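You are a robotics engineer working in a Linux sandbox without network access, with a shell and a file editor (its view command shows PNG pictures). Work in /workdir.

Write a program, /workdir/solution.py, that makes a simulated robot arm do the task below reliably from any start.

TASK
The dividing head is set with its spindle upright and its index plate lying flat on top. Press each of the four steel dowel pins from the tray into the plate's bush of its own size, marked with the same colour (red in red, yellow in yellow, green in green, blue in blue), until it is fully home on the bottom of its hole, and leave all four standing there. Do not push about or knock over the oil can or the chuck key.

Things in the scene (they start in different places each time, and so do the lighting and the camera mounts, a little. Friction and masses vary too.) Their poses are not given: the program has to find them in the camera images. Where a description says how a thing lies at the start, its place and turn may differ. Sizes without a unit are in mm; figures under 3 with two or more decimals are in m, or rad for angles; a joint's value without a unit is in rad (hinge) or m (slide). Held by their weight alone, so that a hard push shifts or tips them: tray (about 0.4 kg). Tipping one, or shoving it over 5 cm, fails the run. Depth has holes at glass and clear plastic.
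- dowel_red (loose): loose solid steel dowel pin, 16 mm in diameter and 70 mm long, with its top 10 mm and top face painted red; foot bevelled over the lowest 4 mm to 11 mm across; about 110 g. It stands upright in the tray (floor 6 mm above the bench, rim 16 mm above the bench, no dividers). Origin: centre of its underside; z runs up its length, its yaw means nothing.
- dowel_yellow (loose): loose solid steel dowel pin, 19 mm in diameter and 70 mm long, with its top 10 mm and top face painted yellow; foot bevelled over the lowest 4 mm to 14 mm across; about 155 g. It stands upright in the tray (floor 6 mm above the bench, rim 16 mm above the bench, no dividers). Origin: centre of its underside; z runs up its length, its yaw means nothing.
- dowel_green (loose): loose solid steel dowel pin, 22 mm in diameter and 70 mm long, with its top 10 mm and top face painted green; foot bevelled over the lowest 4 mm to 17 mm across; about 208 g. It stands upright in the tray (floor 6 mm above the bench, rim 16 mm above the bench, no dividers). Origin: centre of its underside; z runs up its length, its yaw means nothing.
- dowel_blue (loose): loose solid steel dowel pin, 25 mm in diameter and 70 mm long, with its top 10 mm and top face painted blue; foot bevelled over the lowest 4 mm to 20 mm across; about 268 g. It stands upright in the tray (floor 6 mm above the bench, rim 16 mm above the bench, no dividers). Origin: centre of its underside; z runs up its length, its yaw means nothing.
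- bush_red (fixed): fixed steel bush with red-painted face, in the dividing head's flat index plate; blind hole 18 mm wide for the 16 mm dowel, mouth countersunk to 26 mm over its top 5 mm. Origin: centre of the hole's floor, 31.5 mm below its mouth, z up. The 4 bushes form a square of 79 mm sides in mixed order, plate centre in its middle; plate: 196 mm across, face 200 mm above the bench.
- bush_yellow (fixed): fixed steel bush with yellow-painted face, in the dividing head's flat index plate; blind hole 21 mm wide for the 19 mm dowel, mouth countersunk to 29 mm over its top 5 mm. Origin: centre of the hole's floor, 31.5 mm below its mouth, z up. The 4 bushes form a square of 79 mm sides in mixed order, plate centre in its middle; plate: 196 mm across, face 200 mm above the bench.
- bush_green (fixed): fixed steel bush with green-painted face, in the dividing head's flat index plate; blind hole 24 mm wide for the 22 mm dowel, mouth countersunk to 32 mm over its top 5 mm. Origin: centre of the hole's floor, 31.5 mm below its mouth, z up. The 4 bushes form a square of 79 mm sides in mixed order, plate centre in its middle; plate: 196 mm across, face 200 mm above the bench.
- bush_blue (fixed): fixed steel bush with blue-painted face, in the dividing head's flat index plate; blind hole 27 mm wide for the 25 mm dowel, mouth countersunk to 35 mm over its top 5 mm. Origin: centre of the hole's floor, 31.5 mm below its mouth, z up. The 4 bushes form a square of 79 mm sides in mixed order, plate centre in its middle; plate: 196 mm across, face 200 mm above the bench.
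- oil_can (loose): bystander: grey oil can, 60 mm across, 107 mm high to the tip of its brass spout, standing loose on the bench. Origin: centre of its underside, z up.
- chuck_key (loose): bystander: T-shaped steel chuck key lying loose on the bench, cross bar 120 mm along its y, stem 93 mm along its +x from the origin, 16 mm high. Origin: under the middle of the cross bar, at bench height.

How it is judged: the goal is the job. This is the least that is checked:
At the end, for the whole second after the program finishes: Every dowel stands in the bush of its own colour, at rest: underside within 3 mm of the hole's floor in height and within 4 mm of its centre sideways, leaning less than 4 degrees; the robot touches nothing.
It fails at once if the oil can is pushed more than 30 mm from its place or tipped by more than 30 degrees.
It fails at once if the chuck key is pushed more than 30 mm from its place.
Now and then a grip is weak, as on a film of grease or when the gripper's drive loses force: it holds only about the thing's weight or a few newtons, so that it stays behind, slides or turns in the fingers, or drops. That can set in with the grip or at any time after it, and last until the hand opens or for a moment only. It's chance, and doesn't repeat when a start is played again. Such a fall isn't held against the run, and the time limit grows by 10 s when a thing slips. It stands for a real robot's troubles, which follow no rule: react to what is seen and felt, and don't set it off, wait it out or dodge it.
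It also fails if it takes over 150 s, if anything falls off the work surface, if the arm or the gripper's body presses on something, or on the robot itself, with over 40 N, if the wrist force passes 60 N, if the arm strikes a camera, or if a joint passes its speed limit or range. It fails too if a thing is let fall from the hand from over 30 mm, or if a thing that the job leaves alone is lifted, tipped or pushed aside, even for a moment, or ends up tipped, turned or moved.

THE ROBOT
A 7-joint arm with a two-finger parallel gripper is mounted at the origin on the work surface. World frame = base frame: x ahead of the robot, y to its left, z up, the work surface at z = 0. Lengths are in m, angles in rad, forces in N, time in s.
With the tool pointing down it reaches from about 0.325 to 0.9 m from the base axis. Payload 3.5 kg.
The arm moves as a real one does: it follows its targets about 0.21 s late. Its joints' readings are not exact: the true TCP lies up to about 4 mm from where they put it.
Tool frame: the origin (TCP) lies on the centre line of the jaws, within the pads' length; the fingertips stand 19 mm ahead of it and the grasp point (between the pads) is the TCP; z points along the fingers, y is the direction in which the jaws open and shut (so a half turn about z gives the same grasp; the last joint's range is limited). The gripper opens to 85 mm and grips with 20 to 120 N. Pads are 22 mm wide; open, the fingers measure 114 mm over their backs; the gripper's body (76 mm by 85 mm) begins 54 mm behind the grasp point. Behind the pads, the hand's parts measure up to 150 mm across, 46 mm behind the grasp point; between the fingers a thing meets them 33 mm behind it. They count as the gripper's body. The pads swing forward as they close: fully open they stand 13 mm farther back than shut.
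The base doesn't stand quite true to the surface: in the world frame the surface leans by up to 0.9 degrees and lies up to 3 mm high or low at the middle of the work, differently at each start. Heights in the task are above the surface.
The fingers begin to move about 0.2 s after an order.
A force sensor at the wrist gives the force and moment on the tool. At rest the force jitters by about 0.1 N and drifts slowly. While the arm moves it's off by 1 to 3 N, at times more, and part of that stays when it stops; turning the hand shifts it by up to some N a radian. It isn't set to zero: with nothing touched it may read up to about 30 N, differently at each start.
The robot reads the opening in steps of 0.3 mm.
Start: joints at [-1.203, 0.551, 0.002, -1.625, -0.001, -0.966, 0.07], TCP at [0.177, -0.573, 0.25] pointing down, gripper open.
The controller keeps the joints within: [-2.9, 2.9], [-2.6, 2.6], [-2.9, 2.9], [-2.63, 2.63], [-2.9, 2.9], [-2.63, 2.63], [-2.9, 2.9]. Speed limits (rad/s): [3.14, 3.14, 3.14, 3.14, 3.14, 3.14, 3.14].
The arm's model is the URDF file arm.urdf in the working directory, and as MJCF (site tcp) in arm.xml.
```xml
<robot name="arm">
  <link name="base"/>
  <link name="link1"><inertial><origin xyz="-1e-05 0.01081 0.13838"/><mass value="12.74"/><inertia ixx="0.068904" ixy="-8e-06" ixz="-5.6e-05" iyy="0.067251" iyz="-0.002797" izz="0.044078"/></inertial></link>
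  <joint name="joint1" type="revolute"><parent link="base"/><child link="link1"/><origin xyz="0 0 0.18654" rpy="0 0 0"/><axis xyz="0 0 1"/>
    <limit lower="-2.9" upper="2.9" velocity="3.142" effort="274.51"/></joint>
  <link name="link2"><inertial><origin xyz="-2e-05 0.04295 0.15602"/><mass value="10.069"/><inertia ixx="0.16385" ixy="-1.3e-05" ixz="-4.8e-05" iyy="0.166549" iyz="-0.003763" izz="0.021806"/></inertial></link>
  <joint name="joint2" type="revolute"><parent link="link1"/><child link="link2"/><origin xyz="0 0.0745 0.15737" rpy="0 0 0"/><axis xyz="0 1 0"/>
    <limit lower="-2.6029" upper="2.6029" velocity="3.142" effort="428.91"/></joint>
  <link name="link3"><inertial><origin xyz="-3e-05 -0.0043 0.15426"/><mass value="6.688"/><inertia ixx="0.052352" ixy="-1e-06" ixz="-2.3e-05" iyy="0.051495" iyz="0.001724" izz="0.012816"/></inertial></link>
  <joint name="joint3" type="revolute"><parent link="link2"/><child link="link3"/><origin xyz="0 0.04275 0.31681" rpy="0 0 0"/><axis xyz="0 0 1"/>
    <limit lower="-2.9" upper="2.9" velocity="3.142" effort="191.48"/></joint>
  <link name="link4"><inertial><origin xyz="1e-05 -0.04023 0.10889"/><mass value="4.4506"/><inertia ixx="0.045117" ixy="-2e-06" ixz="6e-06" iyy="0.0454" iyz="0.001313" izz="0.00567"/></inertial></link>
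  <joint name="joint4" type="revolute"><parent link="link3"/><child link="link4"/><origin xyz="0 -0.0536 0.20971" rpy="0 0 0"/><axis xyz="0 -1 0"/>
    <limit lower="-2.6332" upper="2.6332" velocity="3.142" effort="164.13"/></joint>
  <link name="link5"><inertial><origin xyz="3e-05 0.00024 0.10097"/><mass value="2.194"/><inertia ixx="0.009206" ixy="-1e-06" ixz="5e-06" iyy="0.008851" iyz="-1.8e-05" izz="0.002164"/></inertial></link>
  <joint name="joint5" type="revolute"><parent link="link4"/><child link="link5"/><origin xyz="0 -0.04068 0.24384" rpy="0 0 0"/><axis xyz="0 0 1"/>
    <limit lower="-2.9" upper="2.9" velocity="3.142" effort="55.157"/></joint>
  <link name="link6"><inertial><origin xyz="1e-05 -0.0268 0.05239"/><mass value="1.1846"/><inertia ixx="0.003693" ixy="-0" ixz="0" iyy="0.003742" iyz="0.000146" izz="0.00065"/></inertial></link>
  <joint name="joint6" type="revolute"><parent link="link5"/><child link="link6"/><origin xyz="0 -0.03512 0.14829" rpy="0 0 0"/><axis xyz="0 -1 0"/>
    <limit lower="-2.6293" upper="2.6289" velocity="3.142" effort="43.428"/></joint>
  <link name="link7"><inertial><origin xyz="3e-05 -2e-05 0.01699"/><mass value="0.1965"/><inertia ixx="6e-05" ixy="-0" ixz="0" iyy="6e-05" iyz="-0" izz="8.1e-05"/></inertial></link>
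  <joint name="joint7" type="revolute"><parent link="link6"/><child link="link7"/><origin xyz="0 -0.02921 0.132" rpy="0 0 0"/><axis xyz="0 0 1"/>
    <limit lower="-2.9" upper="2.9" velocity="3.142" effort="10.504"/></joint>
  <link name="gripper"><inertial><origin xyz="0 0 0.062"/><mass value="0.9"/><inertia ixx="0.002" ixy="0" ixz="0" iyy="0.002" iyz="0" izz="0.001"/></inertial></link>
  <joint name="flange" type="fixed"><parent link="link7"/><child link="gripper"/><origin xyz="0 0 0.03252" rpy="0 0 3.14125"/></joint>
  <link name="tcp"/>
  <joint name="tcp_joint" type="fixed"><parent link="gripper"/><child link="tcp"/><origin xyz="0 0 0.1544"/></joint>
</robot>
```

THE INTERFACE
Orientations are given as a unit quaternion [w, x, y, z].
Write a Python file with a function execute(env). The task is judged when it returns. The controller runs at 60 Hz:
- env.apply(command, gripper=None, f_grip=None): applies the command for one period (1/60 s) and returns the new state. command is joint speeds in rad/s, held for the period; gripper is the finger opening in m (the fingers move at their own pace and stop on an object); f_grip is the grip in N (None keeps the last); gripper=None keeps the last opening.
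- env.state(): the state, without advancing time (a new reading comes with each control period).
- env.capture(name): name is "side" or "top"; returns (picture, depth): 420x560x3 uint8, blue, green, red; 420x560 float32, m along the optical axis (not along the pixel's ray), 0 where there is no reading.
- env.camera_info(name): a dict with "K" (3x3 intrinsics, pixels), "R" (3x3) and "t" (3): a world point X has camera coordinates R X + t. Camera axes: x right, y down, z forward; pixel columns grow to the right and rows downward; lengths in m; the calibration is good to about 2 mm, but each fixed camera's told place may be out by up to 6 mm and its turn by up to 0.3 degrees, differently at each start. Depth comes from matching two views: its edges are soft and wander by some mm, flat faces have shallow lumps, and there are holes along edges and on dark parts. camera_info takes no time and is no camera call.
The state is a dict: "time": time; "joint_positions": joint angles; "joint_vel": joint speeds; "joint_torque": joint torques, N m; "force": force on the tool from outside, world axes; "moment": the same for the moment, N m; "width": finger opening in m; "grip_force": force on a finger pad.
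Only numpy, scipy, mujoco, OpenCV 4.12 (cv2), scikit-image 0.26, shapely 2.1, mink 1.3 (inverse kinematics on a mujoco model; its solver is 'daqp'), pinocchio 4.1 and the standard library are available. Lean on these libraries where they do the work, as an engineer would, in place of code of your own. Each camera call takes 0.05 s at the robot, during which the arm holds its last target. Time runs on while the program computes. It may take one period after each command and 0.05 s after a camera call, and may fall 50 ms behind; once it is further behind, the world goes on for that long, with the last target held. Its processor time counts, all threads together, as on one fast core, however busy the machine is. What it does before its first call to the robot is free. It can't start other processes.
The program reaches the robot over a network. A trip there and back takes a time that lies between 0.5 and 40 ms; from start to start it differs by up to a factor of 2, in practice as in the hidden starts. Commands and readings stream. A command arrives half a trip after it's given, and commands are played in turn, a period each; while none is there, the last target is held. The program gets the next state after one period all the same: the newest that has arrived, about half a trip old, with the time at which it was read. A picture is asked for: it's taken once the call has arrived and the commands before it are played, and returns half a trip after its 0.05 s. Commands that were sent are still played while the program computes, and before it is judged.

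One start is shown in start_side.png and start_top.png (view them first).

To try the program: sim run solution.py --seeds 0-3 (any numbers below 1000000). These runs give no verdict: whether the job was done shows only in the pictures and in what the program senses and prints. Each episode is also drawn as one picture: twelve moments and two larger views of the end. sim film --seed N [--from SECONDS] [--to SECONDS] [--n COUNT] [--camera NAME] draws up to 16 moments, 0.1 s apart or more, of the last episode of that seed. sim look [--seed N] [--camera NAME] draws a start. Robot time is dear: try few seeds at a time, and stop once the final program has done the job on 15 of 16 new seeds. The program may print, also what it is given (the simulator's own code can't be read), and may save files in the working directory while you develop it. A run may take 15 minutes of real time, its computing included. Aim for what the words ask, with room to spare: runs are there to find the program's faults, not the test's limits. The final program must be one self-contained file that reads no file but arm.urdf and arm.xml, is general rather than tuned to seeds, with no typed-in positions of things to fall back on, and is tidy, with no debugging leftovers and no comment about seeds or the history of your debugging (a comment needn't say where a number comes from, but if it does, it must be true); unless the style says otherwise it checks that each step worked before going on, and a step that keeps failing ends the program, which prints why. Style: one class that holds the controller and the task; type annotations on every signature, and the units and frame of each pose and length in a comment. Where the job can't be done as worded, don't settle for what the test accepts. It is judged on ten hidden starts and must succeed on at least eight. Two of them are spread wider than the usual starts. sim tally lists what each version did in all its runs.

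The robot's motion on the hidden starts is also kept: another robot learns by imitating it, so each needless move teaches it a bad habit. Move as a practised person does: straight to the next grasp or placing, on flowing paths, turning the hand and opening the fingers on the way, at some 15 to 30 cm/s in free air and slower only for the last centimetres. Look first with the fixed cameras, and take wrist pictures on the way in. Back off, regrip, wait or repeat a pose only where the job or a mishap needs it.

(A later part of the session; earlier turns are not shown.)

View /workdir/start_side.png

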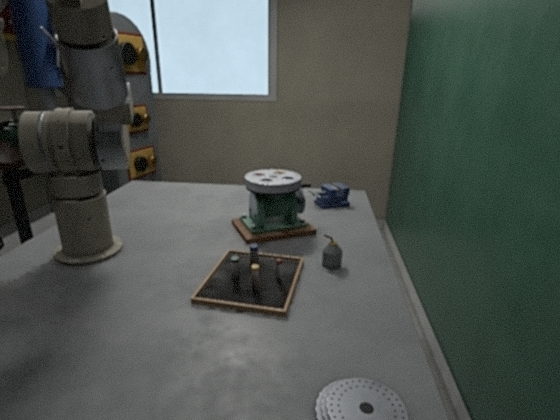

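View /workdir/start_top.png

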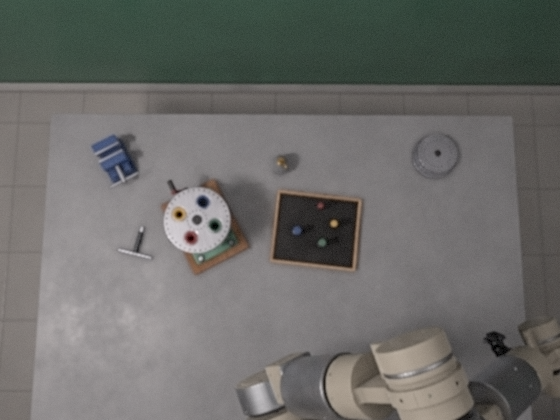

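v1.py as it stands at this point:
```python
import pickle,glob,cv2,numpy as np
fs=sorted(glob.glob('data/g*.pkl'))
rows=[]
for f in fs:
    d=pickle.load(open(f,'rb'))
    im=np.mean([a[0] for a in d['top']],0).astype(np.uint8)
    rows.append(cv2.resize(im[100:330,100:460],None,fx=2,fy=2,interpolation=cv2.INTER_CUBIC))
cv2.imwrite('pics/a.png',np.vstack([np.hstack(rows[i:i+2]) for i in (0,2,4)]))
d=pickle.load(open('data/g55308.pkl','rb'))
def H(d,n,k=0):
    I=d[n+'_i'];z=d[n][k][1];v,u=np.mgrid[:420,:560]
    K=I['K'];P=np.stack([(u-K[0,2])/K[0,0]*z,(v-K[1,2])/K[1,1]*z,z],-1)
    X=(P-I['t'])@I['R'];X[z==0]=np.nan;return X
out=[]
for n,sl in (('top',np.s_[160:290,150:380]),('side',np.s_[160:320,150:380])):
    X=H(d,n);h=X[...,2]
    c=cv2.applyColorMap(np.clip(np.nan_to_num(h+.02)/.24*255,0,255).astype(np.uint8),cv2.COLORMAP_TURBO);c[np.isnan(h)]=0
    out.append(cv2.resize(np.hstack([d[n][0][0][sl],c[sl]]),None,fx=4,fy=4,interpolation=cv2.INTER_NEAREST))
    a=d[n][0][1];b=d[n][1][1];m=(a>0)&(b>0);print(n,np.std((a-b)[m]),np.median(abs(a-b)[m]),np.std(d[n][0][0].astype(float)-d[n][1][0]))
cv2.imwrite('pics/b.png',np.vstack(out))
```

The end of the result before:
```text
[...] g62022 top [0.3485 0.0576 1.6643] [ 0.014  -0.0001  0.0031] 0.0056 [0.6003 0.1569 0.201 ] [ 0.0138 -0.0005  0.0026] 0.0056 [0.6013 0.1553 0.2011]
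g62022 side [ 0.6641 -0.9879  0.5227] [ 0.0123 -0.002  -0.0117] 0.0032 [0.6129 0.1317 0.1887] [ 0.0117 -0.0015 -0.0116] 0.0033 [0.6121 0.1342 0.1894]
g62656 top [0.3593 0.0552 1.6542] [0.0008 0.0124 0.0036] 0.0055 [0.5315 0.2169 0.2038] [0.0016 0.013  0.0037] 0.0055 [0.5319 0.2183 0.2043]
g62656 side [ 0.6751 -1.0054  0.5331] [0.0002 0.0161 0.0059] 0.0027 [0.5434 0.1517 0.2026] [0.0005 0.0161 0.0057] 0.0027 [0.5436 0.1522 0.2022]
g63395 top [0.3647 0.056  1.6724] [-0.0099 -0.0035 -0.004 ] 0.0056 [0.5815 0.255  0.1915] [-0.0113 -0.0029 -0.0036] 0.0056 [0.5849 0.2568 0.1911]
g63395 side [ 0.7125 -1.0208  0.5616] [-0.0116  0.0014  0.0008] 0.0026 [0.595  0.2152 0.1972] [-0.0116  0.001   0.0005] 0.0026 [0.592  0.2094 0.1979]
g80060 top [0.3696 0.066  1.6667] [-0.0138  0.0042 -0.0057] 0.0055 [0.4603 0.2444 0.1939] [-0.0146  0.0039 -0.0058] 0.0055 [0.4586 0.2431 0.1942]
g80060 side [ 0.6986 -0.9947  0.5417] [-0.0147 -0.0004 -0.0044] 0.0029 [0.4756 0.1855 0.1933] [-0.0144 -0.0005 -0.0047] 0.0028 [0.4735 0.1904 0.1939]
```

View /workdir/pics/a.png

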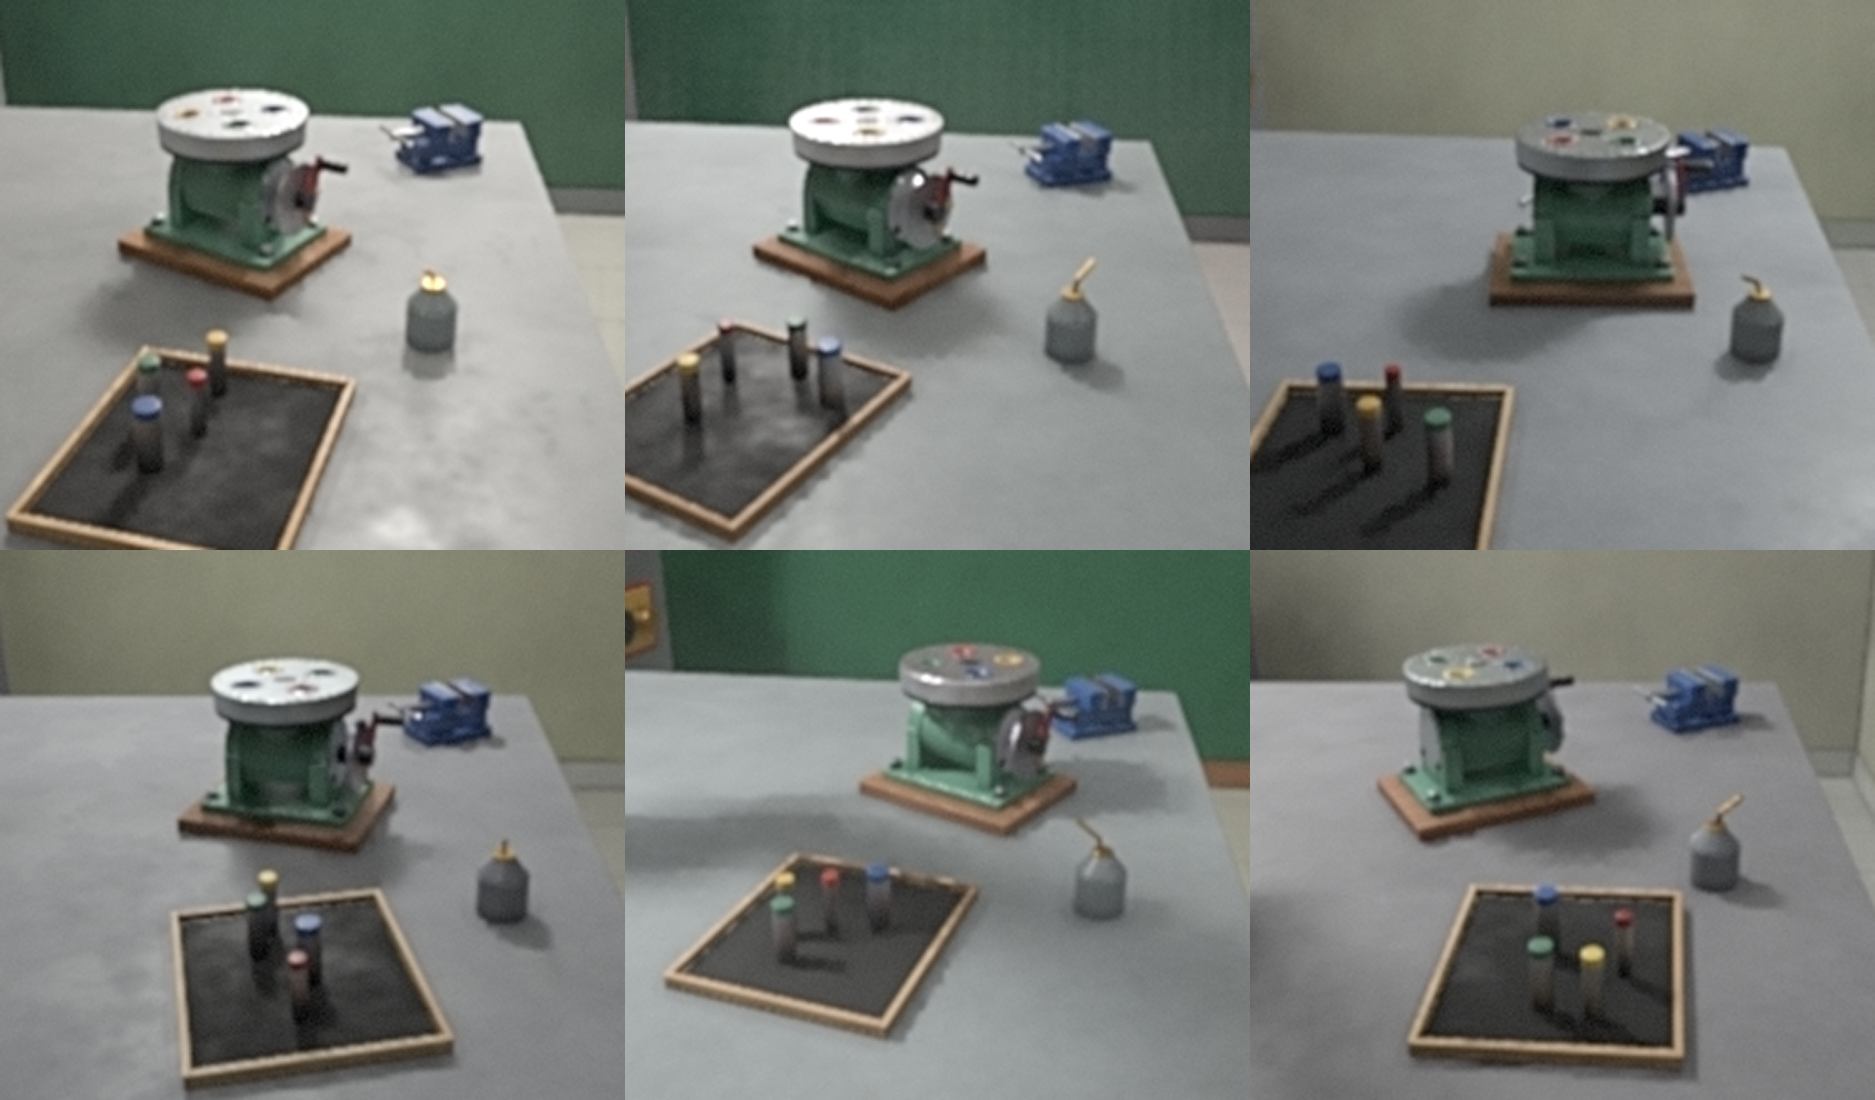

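```bash
cd /workdir; cat > lib.py <<'E'
import numpy as np, mujoco
from scipy.spatial.transform import Rotation as Rot
m=mujoco.MjModel.from_xml_path('arm.xml');d=mujoco.MjData(m)
def fk(q):
    d.qpos[:]=q;mujoco.mj_kinematics(m,d);return d.site_xpos[0].copy(),d.site_xmat[0].reshape(3,3).copy()
def jac():
    mujoco.mj_comPos(m,d);J=np.zeros((6,7));mujoco.mj_jacSite(m,d,J[:3],J[3:],0);return J
def down(yaw): # yaw = direction of jaw axis
    y=np.array([np.cos(yaw),np.sin(yaw),0]);z=np.array([0,0,-1.]);return np.c_[np.cross(y,z),y,z]
class A:
    def __init__(s,env):
        s.env=env;s.s=env.state();s.q=s.s['joint_positions'].copy();s.log=[];s.p,s.R=fk(s.q);s.shots=[];s.g=None;s.f=None
    def step(s,p,R):
        q=s.q.copy()
        for _ in range(2):
            a,B=fk(q);J=jac();e=np.r_[p-a,Rot.from_matrix(R@B.T).as_rotvec()]
            q+=J.T@np.linalg.solve(J@J.T+1e-5*np.eye(6),e)
        v=np.clip((q-s.q)*60,-2.5,2.5);s.q+=v/60;s.s=s.env.apply(v,s.g,s.f);s.p,s.R=p,R
        s.log.append(dict(s.s,qc=s.q.copy()))
    def move(s,p,R,T):
        p0,R0=s.p,s.R;w=Rot.from_matrix(R@R0.T).as_rotvec();n=int(T*60)
        for i in range(1,n+1):
            t=i/n;u=t**3*(10-15*t+6*t*t);s.step(p0+(np.array(p)-p0)*u,Rot.from_rotvec(w*u).as_matrix()@R0)
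    def wait(s,T):
        for i in range(int(T*60)):s.step(s.p,s.R)
    def shot(s,n=1):
        s.shots.append(dict(s=s.env.state(),top=[s.env.capture('top') for _ in range(n)],side=[s.env.capture('side') for _ in range(n)]))
E
python -c "
from lib import *
print(fk([-1.203, 0.551, 0.002, -1.625, -0.001, -0.966, 0.07]))"
cat lib.py > ex1.py; cat >> ex1.py <<'E'
import pickle
def execute(env):
    a=A(env);a.shot(2);a.g=.05
    y0=np.arctan2(a.R[1,1],a.R[0,1]);print(y0)
    yy=np.round(y0/np.pi)*np.pi
    for p,y in (([.4,-.45,.2],yy),([.5,-.33,.17],yy),([.55,-.22,.14],yy),([.55,-.22,.14],yy+.8),([.55,-.22,.14],yy+1.57),([.55,-.1,.33],yy+.8),([.5,.2,.31],yy)):
        a.move(p,down(y),1.3);a.wait(.6);a.shot(1)
    a.g=0;a.wait(1.2);a.shot(1);a.g=.085;a.wait(1.5)
    I={n:env.camera_info(n) for n in ('top','side')}
    k=int(abs(I['top']['t'][0])*1e6)%100000
    pickle.dump(dict(log=a.log,shots=a.shots,I=I),open(f'data/e{k}.pkl','wb'));print(k)
E
sim run ex1.py --seeds 2
```

```text
(array([ 0.17733311, -0.57286291,  0.25037869]), array([[ 2.95913753e-01, -9.55214660e-01,  6.26049399e-05],
       [-9.55214569e-01, -2.95913695e-01,  4.59867436e-04],
       [-4.20746458e-04, -1.95882250e-04, -9.99999892e-01]]))
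seed 2: ran (19.12 s, 0.07 s of it while the program computed)
  peaks (forces smoothed over 0.04 s; joint_speed as a share of its limit): {'wrist_N': 1.03, 'joint_speed': 0.58}
  printed:
    -2.8410412827277005
    41729
seed 2 drawn, picture: /workdir/pics/film_7_2.png
1 run
```

```bash
cd /workdir; cat > v3.py <<'E'
import pickle,cv2,numpy as np
from lib import *
import matplotlib; matplotlib.use('Agg'); import matplotlib.pyplot as plt
D=pickle.load(open('data/e41729.pkl','rb'))
rows=[]
for n in ('top','side'):
  row=[]
  for s in D['shots']:
    I=D['I'][n];p,R=fk(s['s']['joint_positions']);c=I['K']@(I['R']@p+I['t']);u=c[:2]/c[2]
    im=cv2.warpAffine(s[n][0][0],np.array([[3,0,180-3*u[0]],[0,3,220-3*u[1]]]),(360,360),flags=cv2.INTER_CUBIC)
    im=(255*(im/255)**.7).astype(np.uint8)
    cv2.circle(im,(180,220),2,(0,0,255),-1);row.append(im)
  row.append(row[0]*0);rows+= [np.hstack(row[:5]),np.hstack(row[5:])]
cv2.imwrite('pics/a.png',np.vstack(rows))
L=D['log'];t=np.array([l['time'] for l in L]);P=np.array([fk(l['joint_positions'])[0] for l in L]);C=np.array([fk(l['qc'])[0] for l in L])
f,a=plt.subplots(5,1,figsize=(16,14));a[0].plot(t,P);a[0].plot(t,C,':');a[1].plot(t,np.clip([l['joint_positions']-l['qc'] for l in L],-.01,.01));a[2].plot(t,[l['force']-L[0]['force'] for l in L]);a[3].plot(t,[l['moment']-L[0]['moment'] for l in L]);a[4].plot(t,[l['width'] for l in L]);plt.tight_layout();plt.savefig('pics/b.png')
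E
python v3.py
```

View /workdir/pics/a.png

View /workdir/pics/film_7_2.png

```text
Traceback (most recent call last):
  File "/workdir/v3.py", line 3, in <module>
    import matplotlib; matplotlib.use('Agg'); import matplotlib.pyplot as plt
    ^^^^^^^^^^^^^^^^^
ModuleNotFoundError: No module named 'matplotlib'
```

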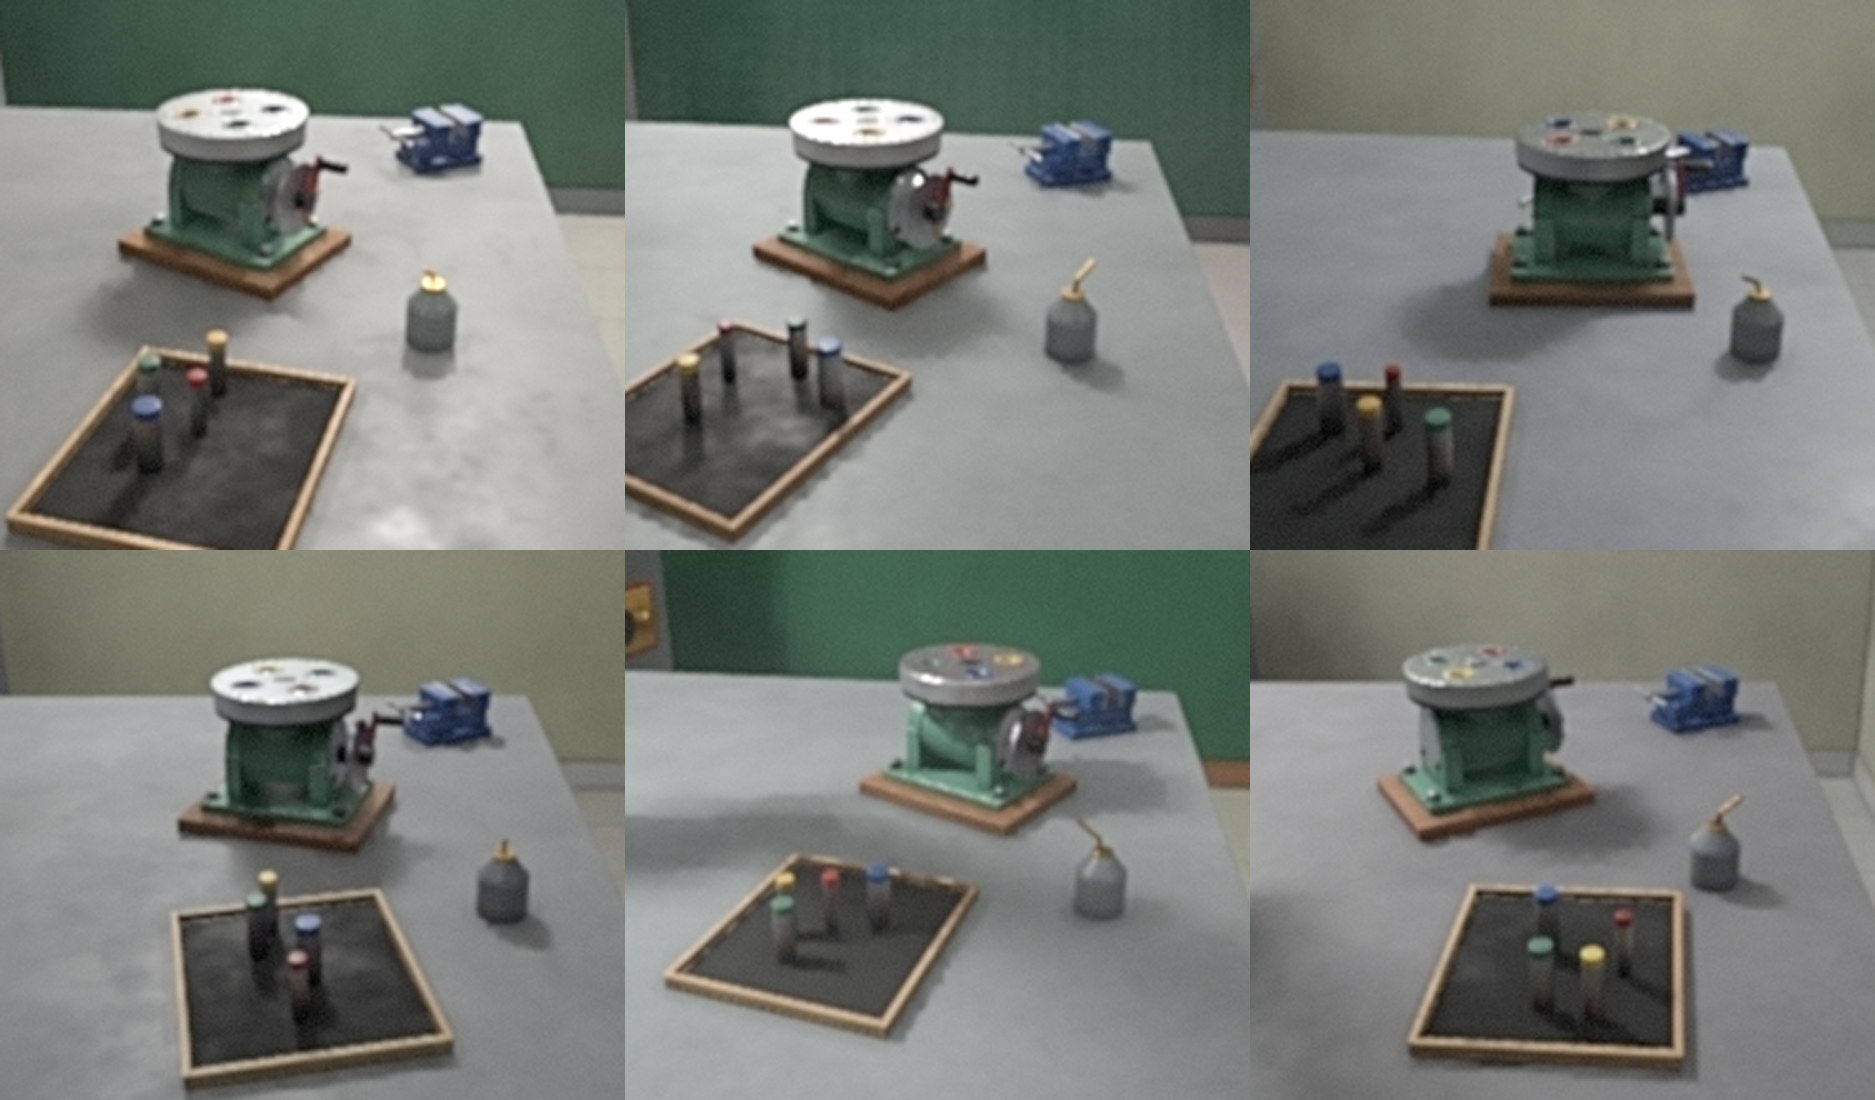

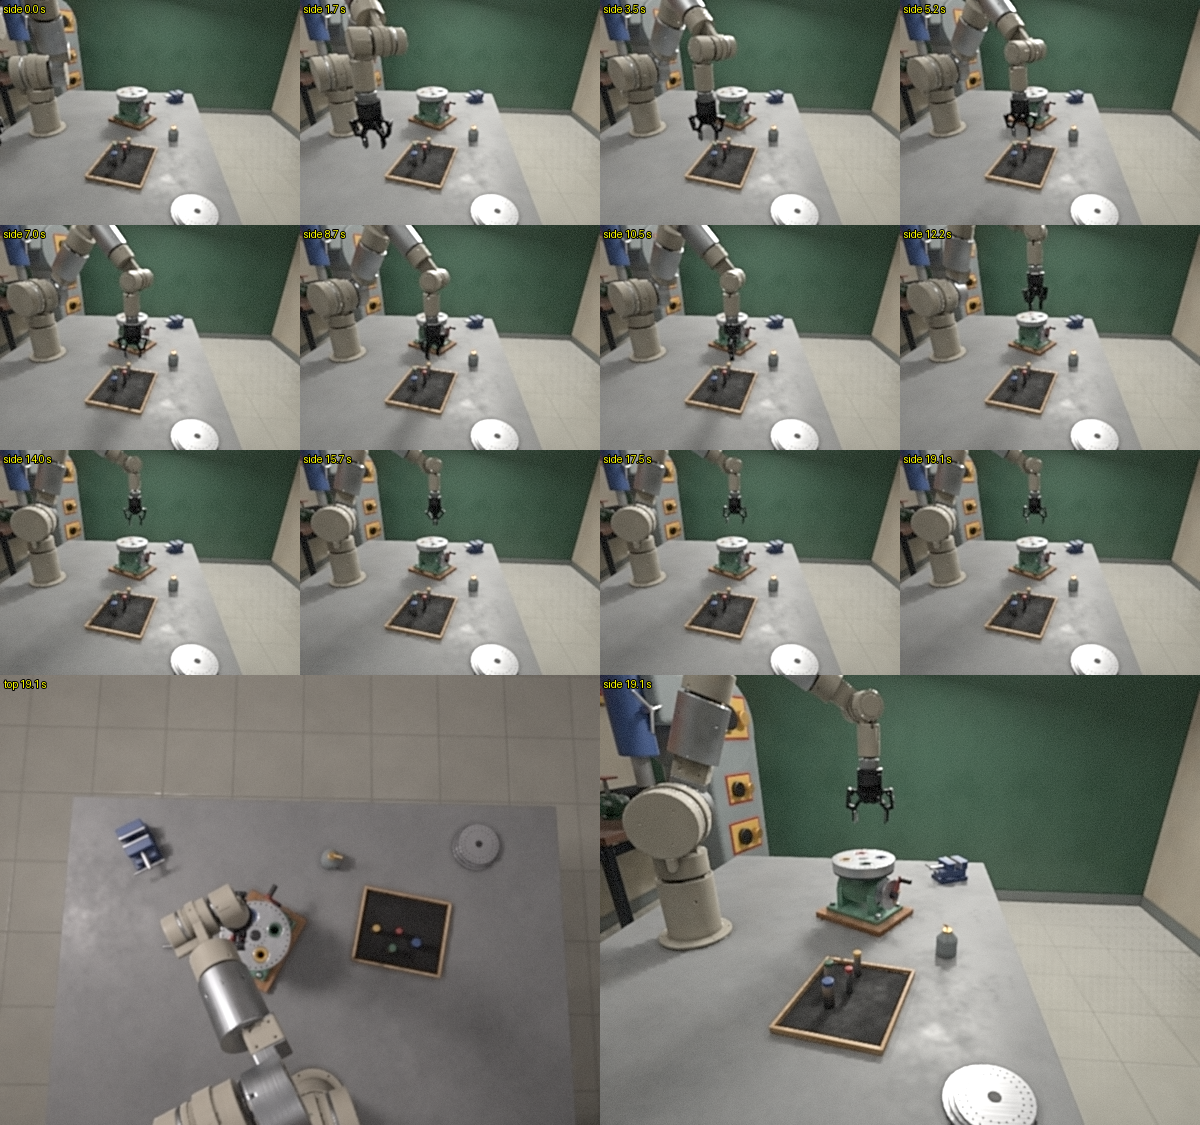

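```bash
cd /workdir; cat > plot.py <<'E'
import numpy as np,cv2
COL=[(0,0,220),(0,160,0),(220,0,0),(0,160,200),(200,0,200),(180,180,0),(0,0,0)]
def plot(t,panels,fn,W=1700,H=230):
    out=[]
    for name,Y in panels:
        Y=np.array(Y,float).reshape(len(t),-1);im=np.full((H,W,3),255,np.uint8);lo,hi=np.nanmin(Y),np.nanmax(Y);hi+=1e-9
        X=70+(t-t[0])/(t[-1]-t[0])*(W-80)
        for v in np.linspace(lo,hi,5):
            y=int(H-15-(v-lo)/(hi-lo)*(H-30));cv2.line(im,(70,y),(W,y),(220,220,220));cv2.putText(im,'%.4g'%v,(0,y+4),0,.4,(0,0,0))
        st=max(.5,round((t[-1]-t[0])/20))
        for v in np.arange(np.ceil(t[0]),t[-1],st):
            x=int(70+(v-t[0])/(t[-1]-t[0])*(W-80));cv2.line(im,(x,0),(x,H),(220,220,220));cv2.putText(im,'%g'%v,(x,H-2),0,.4,(0,0,0))
        for k in range(Y.shape[1]):
            cv2.polylines(im,[np.c_[X,H-15-(Y[:,k]-lo)/(hi-lo)*(H-30)].astype(np.int32)],False,COL[k%7],1,cv2.LINE_AA)
        cv2.putText(im,name,(80,14),0,.5,(0,0,0));out.append(im)
    cv2.imwrite(fn,np.vstack(out))
E
sed -i 's/^import matplotlib.*/from plot import plot/; $d' v3.py
cat >> v3.py <<'E'
plot(t,[('P',np.c_[P,C]),('qerr',np.clip([l['joint_positions']-l['qc'] for l in L],-.01,.01)),('F',[l['force']-L[0]['force'] for l in L]),('M',[l['moment']-L[0]['moment'] for l in L]),('w',[l['width'] for l in L])],'pics/b.png')
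for i in range(0,125,4):print(i,t[i],np.round((C[i]-C[0])*1e3,1),np.round((P[i]-P[0])*1e3,1),L[i]['width'])
E
python v3.py
```

View /workdir/pics/a.png

View /workdir/pics/b.png

```text
0 0.35 [0. 0. 0.] [0. 0. 0.] 0.085425
4 0.4167 [ 0.5  0.3 -0.1] [ 0.  0. -0.] 0.085425
8 0.4833 [ 2.9  1.5 -0.6] [0.1 0.  0. ] 0.085425
12 0.55 [ 7.9  4.3 -1.7] [-0.  0. -0.] 0.085425
16 0.6167 [16.2  8.7 -3.5] [0.5 0.2 0. ] 0.07981500000000001
20 0.6833 [27.8 15.  -6. ] [2.7 0.3 0.1] 0.07089000000000001
24 0.75 [42.6 23.  -9.2] [ 7.2  1.4 -0.1] 0.061455
28 0.8167 [ 60.1  32.4 -13. ] [14.7  5.1 -1.4] 0.051765000000000005
32 0.8833 [ 79.7  43.  -17.3] [25.2 10.6 -3.3] 0.049980000000000004
36 0.95 [100.6  54.3 -21.8] [38.5 17.4 -5.8] 0.049980000000000004
40 1.0167 [122.   65.8 -26.5] [54.5 25.7 -9.1] 0.049980000000000004
44 1.0833 [142.9  77.1 -31. ] [ 72.9  35.2 -13. ] 0.049980000000000004
48 1.15 [162.5  87.7 -35.3] [ 92.7  45.6 -17.2] 0.049980000000000004
52 1.2167 [180.1  97.2 -39.1] [113.3  56.5 -21.6] 0.049980000000000004
56 1.2833 [194.9 105.1 -42.3] [133.8  67.6 -26.1] 0.049980000000000004
60 1.35 [206.5 111.4 -44.8] [153.   78.9 -30.8] 0.049980000000000004
64 1.4167 [214.7 115.9 -46.6] [170.8  88.8 -34.9] 0.049980000000000004
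68 1.4833 [219.8 118.6 -47.7] [186.5  97.5 -38.3] 0.049980000000000004
72 1.55 [222.1 119.9 -48.2] [199.3 104.7 -41.3] 0.049980000000000004
76 1.6167 [222.6 120.1 -48.3] [209.  110.3 -43.5] 0.049980000000000004
80 1.6833 [222.7 120.1 -48.3] [215.8 114.2 -45.1] 0.049980000000000004
84 1.75 [222.7 120.1 -48.3] [219.7 116.3 -45.9] 0.049980000000000004
88 1.8167 [222.7 120.1 -48.3] [221.4 116.7 -46.1] 0.049980000000000004
92 1.8833 [222.7 120.1 -48.3] [222.  116.6 -46.1] 0.049980000000000004
96 1.95 [222.7 120.1 -48.3] [222.5 116.6 -46.1] 0.049980000000000004
100 2.0167 [222.7 120.1 -48.3] [222.8 116.6 -46.1] 0.049980000000000004
104 2.0833 [222.7 120.1 -48.3] [223.  116.7 -46.2] 0.049980000000000004
108 2.15 [222.7 120.1 -48.3] [223.3 116.8 -46.3] 0.049980000000000004
112 2.2167 [222.7 120.1 -48.3] [223.4 116.8 -46.3] 0.049980000000000004
116 2.4583 [222.7 120.2 -48.4] [223.8 117.1 -46.4] 0.049980000000000004
120 2.525 [223.3 120.9 -48.5] [223.9 117.1 -46.4] 0.049980000000000004
124 2.5917 [224.9 122.8 -49. ] [223.9 117.1 -46.4] 0.049980000000000004
```

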